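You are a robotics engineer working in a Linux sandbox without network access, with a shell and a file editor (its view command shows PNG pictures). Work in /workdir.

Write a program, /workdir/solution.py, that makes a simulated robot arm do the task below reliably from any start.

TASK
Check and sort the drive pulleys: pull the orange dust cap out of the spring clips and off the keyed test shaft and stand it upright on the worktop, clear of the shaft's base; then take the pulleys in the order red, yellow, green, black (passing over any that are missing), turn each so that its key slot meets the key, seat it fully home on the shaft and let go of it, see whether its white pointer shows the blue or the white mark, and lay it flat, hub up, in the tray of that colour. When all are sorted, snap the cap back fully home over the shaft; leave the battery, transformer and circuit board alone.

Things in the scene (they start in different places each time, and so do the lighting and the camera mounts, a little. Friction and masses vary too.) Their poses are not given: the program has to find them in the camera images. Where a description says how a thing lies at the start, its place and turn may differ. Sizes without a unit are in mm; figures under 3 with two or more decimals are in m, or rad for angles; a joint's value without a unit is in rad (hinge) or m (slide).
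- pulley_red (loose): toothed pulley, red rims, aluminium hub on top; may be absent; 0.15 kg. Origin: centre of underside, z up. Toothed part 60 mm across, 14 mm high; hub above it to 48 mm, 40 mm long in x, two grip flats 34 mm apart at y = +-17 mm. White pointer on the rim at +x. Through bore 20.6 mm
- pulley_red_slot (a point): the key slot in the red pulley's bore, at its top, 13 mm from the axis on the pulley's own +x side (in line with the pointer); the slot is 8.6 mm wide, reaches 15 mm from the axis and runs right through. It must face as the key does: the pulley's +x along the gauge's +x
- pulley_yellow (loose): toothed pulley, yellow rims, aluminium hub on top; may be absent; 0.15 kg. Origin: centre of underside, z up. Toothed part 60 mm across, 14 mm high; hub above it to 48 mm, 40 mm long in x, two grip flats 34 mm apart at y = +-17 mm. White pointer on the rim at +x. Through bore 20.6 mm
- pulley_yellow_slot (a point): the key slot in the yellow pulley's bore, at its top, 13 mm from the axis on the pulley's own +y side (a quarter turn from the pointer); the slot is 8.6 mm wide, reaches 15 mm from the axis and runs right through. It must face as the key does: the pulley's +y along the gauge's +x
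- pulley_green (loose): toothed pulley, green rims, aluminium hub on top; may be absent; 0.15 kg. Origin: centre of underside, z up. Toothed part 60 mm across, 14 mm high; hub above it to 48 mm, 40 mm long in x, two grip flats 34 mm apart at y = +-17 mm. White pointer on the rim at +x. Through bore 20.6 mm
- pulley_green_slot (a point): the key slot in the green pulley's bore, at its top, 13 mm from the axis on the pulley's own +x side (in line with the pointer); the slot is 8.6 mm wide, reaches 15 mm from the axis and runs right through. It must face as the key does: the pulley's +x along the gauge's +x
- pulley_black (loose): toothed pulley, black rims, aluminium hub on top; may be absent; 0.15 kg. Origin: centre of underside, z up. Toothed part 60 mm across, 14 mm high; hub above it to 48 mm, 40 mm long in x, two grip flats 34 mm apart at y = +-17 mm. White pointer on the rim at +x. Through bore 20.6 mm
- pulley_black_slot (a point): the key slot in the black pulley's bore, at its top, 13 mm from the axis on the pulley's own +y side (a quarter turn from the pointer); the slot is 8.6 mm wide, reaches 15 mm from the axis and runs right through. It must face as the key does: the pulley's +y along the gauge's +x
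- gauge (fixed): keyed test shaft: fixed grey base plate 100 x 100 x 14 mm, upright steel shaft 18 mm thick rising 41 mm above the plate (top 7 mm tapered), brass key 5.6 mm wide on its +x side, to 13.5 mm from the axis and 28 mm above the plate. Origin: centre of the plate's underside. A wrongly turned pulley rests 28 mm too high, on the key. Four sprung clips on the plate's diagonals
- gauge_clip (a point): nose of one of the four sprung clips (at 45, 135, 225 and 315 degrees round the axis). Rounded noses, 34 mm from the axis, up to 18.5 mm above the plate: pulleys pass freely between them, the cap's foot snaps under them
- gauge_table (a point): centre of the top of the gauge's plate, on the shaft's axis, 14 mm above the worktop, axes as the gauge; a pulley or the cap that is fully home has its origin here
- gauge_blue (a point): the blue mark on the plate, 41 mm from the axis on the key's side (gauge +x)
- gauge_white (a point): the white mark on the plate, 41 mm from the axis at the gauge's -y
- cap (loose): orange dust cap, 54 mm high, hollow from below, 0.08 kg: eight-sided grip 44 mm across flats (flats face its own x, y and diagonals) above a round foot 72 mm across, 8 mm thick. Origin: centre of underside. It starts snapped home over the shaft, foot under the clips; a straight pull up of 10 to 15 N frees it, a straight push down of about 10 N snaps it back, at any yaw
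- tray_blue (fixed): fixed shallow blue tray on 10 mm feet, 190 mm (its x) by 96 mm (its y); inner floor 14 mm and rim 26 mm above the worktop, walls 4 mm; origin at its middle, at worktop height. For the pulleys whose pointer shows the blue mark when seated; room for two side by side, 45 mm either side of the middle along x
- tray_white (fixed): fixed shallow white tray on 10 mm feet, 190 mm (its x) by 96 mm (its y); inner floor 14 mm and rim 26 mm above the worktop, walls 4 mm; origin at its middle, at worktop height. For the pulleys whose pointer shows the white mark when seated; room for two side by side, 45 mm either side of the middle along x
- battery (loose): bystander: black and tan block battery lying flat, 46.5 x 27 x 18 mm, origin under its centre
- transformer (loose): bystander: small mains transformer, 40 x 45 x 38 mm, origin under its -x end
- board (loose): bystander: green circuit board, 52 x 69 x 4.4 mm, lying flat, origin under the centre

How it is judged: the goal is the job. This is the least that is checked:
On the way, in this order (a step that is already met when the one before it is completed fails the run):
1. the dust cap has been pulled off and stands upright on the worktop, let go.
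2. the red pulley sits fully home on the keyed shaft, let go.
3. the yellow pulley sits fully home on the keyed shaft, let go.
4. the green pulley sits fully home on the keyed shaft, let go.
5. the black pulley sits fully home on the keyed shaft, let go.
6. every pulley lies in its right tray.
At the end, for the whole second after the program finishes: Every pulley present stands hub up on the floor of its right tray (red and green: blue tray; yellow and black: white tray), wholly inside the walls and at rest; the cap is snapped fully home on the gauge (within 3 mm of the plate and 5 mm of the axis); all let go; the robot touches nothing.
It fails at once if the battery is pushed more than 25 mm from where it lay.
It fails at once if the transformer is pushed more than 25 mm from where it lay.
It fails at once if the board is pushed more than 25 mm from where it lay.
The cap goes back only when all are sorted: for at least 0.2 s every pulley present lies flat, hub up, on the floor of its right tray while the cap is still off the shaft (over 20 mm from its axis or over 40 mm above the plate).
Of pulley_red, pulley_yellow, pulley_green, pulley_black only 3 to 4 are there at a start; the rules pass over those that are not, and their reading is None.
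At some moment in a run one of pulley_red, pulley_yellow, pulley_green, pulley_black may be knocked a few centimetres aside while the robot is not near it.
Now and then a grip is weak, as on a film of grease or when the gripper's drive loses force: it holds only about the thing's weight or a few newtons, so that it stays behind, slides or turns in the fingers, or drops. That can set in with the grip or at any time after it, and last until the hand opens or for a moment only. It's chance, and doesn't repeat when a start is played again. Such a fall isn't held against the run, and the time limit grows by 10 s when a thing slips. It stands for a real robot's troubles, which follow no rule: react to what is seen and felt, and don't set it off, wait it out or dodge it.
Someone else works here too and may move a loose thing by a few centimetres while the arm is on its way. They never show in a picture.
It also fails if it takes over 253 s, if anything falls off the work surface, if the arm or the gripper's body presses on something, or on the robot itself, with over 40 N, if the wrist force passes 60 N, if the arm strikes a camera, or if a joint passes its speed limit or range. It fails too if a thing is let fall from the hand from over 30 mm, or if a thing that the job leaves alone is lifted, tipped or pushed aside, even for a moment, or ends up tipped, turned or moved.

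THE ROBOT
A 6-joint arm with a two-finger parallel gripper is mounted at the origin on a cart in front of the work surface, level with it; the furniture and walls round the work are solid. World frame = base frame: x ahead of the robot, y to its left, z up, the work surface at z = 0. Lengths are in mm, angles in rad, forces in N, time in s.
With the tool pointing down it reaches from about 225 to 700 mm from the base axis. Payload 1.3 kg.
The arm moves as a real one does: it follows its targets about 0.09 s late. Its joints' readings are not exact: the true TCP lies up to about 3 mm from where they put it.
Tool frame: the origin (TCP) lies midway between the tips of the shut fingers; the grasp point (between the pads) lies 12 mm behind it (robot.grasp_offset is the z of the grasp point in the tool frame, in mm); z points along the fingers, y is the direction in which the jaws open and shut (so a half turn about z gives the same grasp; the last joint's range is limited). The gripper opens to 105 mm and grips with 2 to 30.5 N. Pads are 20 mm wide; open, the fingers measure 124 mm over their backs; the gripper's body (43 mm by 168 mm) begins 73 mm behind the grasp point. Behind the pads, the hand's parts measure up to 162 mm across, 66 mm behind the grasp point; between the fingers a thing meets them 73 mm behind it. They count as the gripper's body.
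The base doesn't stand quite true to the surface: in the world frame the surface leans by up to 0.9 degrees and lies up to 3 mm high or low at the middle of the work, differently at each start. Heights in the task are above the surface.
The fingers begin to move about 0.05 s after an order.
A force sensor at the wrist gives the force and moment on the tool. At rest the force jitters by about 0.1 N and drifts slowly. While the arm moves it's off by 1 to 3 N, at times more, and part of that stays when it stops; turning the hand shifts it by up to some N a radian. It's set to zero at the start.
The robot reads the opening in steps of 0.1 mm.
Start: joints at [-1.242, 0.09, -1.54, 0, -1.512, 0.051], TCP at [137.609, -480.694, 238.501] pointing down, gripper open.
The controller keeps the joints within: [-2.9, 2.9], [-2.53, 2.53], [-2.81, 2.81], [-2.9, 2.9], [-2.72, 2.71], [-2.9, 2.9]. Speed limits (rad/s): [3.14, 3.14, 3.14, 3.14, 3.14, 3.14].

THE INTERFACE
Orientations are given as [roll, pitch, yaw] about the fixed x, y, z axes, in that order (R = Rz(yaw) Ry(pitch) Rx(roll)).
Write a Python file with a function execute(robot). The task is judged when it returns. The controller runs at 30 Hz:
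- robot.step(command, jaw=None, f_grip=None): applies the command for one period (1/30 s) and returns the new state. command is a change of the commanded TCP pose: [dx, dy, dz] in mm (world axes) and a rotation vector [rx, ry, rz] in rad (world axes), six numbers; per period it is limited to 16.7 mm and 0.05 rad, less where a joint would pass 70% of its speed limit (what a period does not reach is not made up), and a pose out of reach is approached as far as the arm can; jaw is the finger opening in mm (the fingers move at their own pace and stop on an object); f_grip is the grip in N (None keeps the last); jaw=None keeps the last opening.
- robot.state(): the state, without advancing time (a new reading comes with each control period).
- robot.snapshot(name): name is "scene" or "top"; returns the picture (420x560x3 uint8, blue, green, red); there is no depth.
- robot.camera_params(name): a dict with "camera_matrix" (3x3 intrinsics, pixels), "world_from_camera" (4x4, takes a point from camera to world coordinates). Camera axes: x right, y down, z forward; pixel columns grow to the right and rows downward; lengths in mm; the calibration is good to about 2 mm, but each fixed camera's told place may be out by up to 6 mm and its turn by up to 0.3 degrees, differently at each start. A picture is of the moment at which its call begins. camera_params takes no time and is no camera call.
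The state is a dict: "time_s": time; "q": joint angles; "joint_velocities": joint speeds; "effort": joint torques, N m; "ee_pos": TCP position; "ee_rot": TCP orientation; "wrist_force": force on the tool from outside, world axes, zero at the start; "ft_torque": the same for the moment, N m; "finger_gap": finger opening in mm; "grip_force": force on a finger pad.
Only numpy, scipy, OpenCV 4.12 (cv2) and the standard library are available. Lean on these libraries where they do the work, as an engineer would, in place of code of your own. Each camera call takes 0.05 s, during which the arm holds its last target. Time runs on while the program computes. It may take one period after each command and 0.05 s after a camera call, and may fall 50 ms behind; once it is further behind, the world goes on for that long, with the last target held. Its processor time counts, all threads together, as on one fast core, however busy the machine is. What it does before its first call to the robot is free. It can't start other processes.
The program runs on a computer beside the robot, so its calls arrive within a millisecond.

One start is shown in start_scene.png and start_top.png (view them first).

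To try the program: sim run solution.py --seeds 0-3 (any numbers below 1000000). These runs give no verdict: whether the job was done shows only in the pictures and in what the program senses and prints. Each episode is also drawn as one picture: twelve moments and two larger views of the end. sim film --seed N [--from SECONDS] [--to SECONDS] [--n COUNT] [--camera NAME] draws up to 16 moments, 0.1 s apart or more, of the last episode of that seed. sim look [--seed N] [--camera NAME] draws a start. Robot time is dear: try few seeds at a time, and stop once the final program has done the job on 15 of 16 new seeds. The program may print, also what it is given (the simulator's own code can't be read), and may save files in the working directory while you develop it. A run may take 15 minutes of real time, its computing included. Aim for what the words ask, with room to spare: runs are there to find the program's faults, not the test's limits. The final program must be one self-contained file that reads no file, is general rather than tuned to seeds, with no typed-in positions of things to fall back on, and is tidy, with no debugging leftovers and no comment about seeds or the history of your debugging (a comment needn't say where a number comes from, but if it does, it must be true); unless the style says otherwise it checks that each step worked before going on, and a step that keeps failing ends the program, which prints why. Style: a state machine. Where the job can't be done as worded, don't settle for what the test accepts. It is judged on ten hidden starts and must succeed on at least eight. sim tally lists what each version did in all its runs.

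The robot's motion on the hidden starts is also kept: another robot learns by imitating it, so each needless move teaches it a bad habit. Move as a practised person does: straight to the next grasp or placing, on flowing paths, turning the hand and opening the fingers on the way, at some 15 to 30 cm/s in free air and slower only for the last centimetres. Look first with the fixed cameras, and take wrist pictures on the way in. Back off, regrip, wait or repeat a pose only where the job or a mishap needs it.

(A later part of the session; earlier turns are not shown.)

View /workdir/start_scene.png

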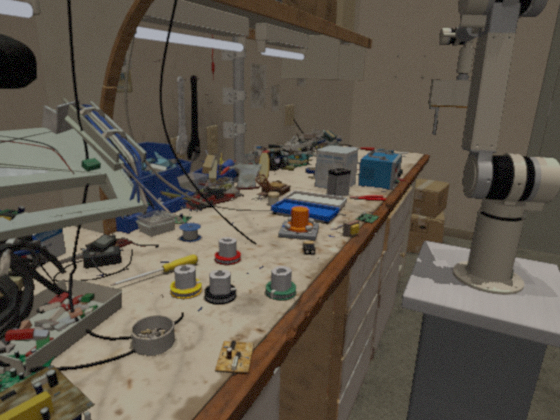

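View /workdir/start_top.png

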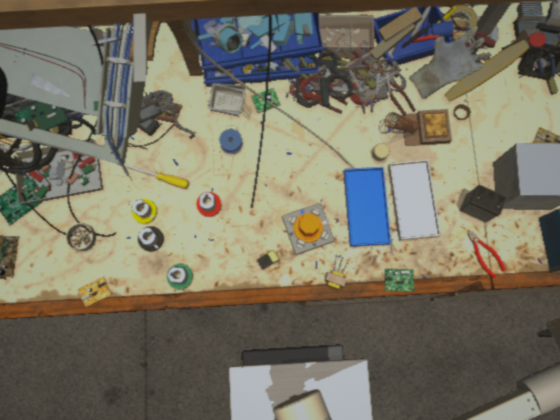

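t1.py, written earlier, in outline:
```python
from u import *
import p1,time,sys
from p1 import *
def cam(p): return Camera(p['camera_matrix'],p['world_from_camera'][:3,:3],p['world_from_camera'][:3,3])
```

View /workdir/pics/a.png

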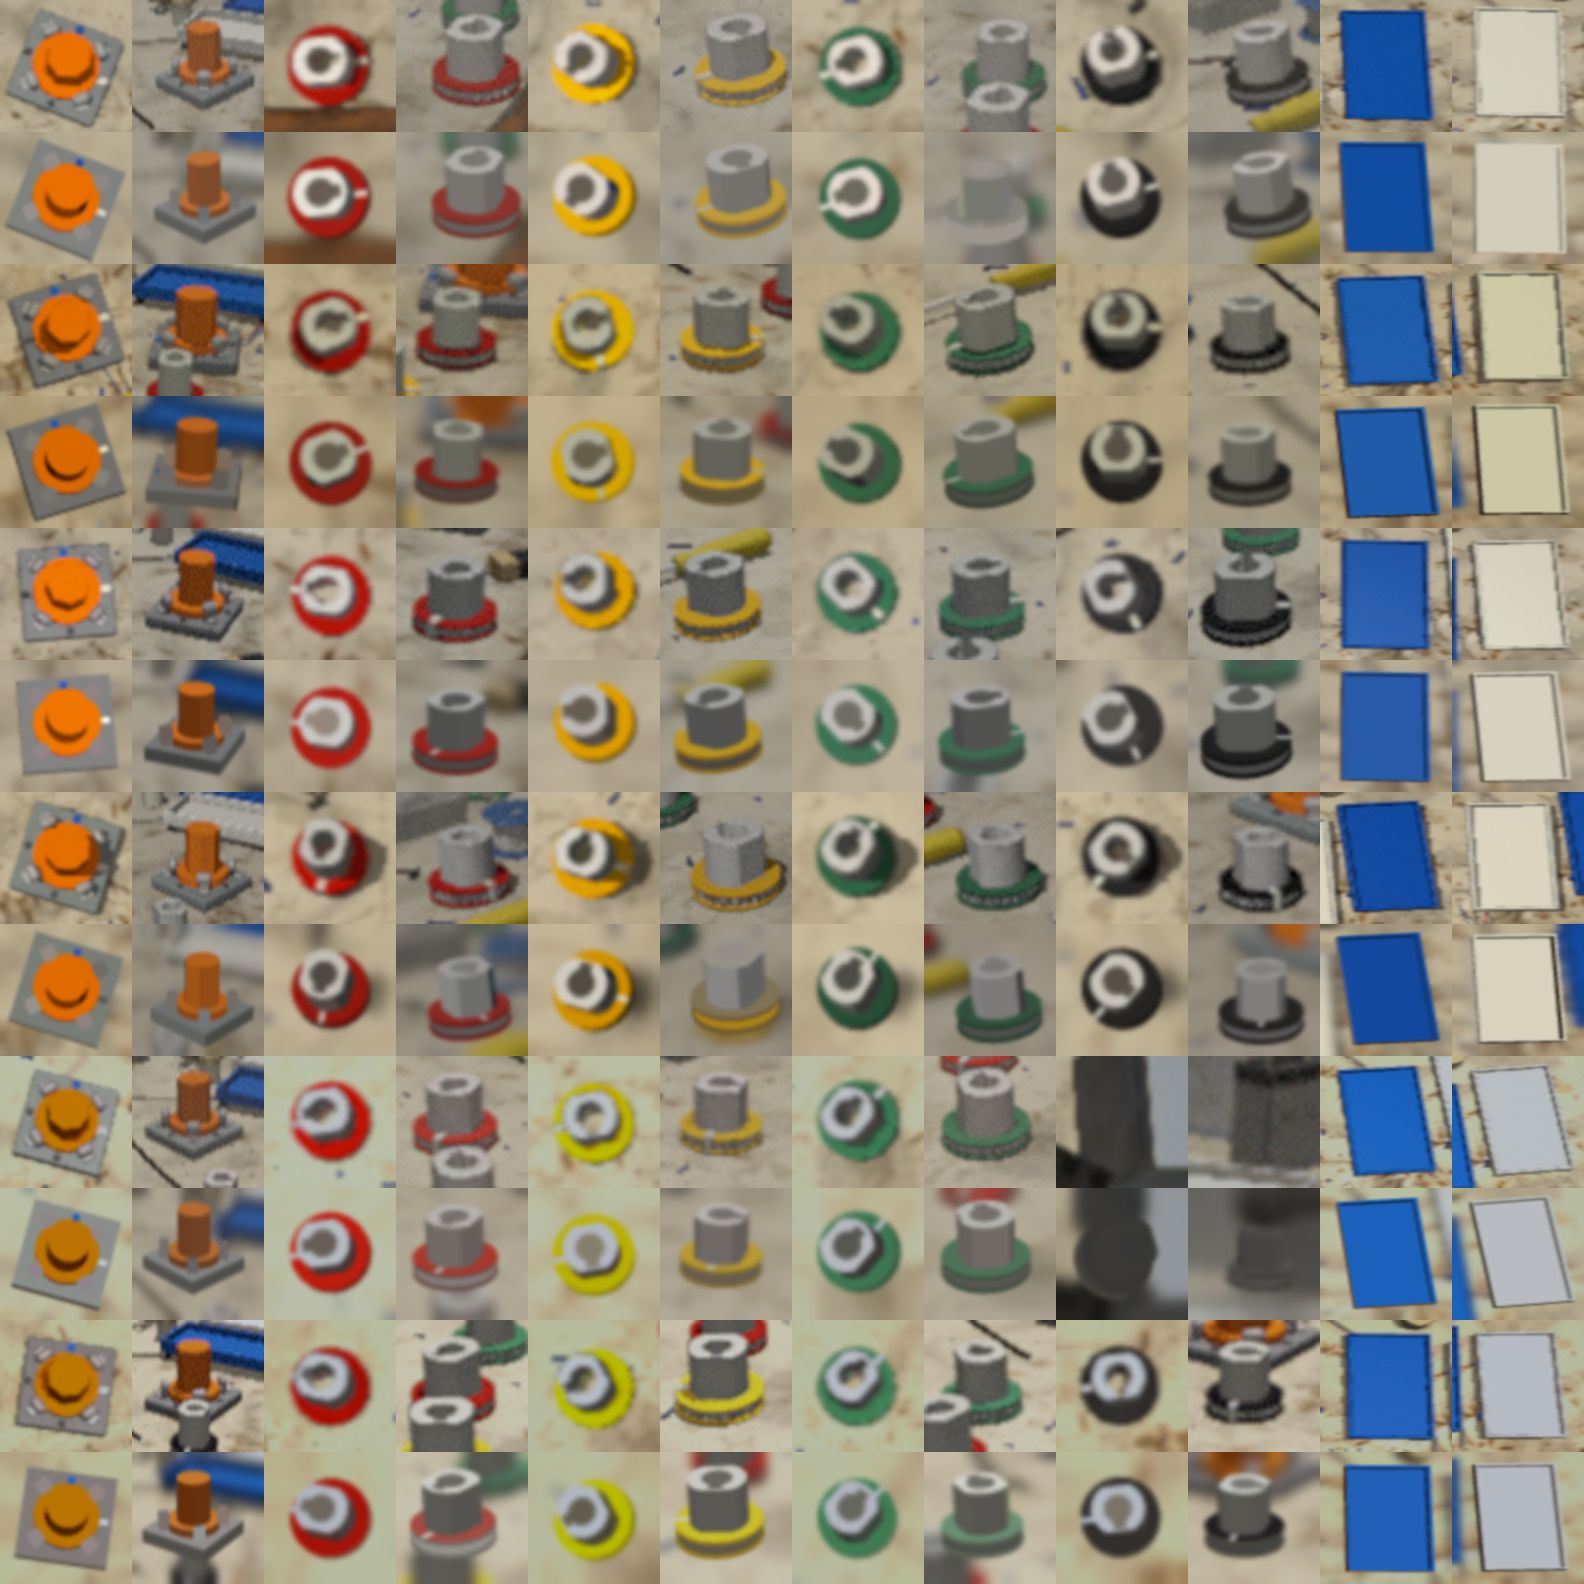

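```bash
cd /workdir; cat > t2.py <<'E'
from t1 import *
import cProfile,pstats
log,shots,cp=pickle.load(open('k.pkl','rb'));T,S=cam(cp['top']),cam(cp['scene']);d=load(0);row=[];row2=[]
for s,sc,tp in shots:
    o,R=wrist_frame(s);m=Matcher(T,tp,WRIST,o,R);t=time.process_time();m.search(4);g=m.refine(rounds=10);row.append(show(m));a=(m.shift.copy(),g.misfit,time.process_time()-t)
    H=hand_frame(s);far=np.sign((s['ee_pos']-S.place)@H[:,1]);t=time.process_time()
    m=Matcher(S,sc,finger_model(s['finger_gap'],far),s['ee_pos'],H,backdrop=d['scene'][1][0]);m.search(5);g=m.refine(rounds=10);row2.append(show(m))
    print(s['ee_pos'],a,m.shift,'%.2f'%g.misfit,time.process_time()-t)
cv2.imwrite('pics/a.png',np.vstack([np.hstack(row),np.hstack(row2)]))
it=d['top'][1][0]
def f():
  pl=Plan(T,it);pl.cap_places(14);pl.tray_place('blue');[pl.pulley_places(c,0) for c in COLOURS]
  for i in range(10): m=Matcher(T,it,PULLEY['red'],np.r_[362,280,0.],np.eye(3));m.refine([Z])
cProfile.run('f()','pr');pstats.Stats('pr').sort_stats('tottime').print_stats(14)
E
OPENBLAS_NUM_THREADS=1 python3 t2.py | cut -c1-150
```

View /workdir/pics/a.png

```text
[ 380.22 -330.44  201.32] (array([ 1.27, -1.63]), np.float64(0.11240864379539851), 0.20882912799999986) [-2.69 -9.78] 0.92 0.12576290699999992
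[ 480.11 -150.51  151.3 ] (array([ 1.07, -2.66]), np.float64(0.10638384879069539), 0.14360646100000007) [ 2.96 -0.39] 0.10 0.10493478599999984
[514.08 -38.38 110.99] (array([ 0.78, -2.7 ]), np.float64(0.12505983693291386), 0.13537103799999994) [ 2.98 -0.6 ] 0.11 0.12653888500000043
[514.31 -38.57 111.35] (array([ 0.67, -2.83]), np.float64(0.10397274245110519), 0.14312359500000005) [ 3.1  -0.86] 0.13 0.11499578099999974
[480.11 198.86 101.2 ] (array([ 0.02, -3.08]), np.float64(0.13203043317238022), 0.13118956500000012) [ 3.68 -1.52] 0.18 0.1439958469999998
[480.48 199.56 121.18] (array([-0.44, -3.02]), np.float64(0.15238234356707975), 0.17234340700000006) [ 3.58 -1.34] 0.13 0.17420243300000005
[639.77 234.63 111.98] (array([ 0.44, -3.94]), np.float64(0.13632400088880187), 0.1539495660000001) [ 3.52 -1.73] 0.14 0.1724116069999999
[675.29 244.24 110.66] (array([ 0.29, -4.16]), np.float64(0.11452175244859324), 0.16315458199999977) [ 3.46 -2.06] 0.31 0.15965253300000004
[690.06 249.41 111.74] (array([ 0.51, -4.  ]), np.float64(0.1489291781359088), 0.14341230299999985) [ 3.6  -1.94] 0.32 0.1416986600000003
[450.37  99.44 151.18] (array([ 0.19, -3.01]), np.float64(0.08197772775022572), 0.16494772800000046) [ 3.21 -2.  ] 0.12 0.1274751710000004
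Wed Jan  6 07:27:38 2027    pr

         7819 function calls in 2.675 seconds

   Ordered by: internal time
   List reduced from 161 to 14 due to restriction <14>

   ncalls  tottime  percall  cumtime  percall filename:lineno(function)
       78    2.312    0.030    2.312    0.030 {filter2D}
      202    0.179    0.001    0.179    0.001 {method 'reduce' of 'numpy.ufunc' objects}
        1    0.015    0.015    1.665    1.665 /workdir/p1.py:394(tray_place)
        5    0.012    0.002    0.012    0.002 {warpPerspective}
        6    0.012    0.002    0.043    0.007 /workdir/p1.py:415(is_colour)
       30    0.011    0.000    0.021    0.001 /workdir/p1.py:256(draw)
       10    0.011    0.001    0.058    0.006 /workdir/p1.py:297(refine)
       11    0.011    0.001    0.028    0.003 /workdir/p1.py:355(layer)
      263    0.008    0.000    0.008    0.000 {method 'astype' of 'numpy.ndarray' objects}
       60    0.006    0.000    0.006    0.000 {Rodrigues}
        4    0.006    0.002    0.824    0.206 /workdir/p1.py:386(pulley_places)
       10    0.006    0.001    0.010    0.001 /workdir/p1.py:281(paint)
        1    0.005    0.005    0.012    0.012 /workdir/p1.py:348(__init__)
```

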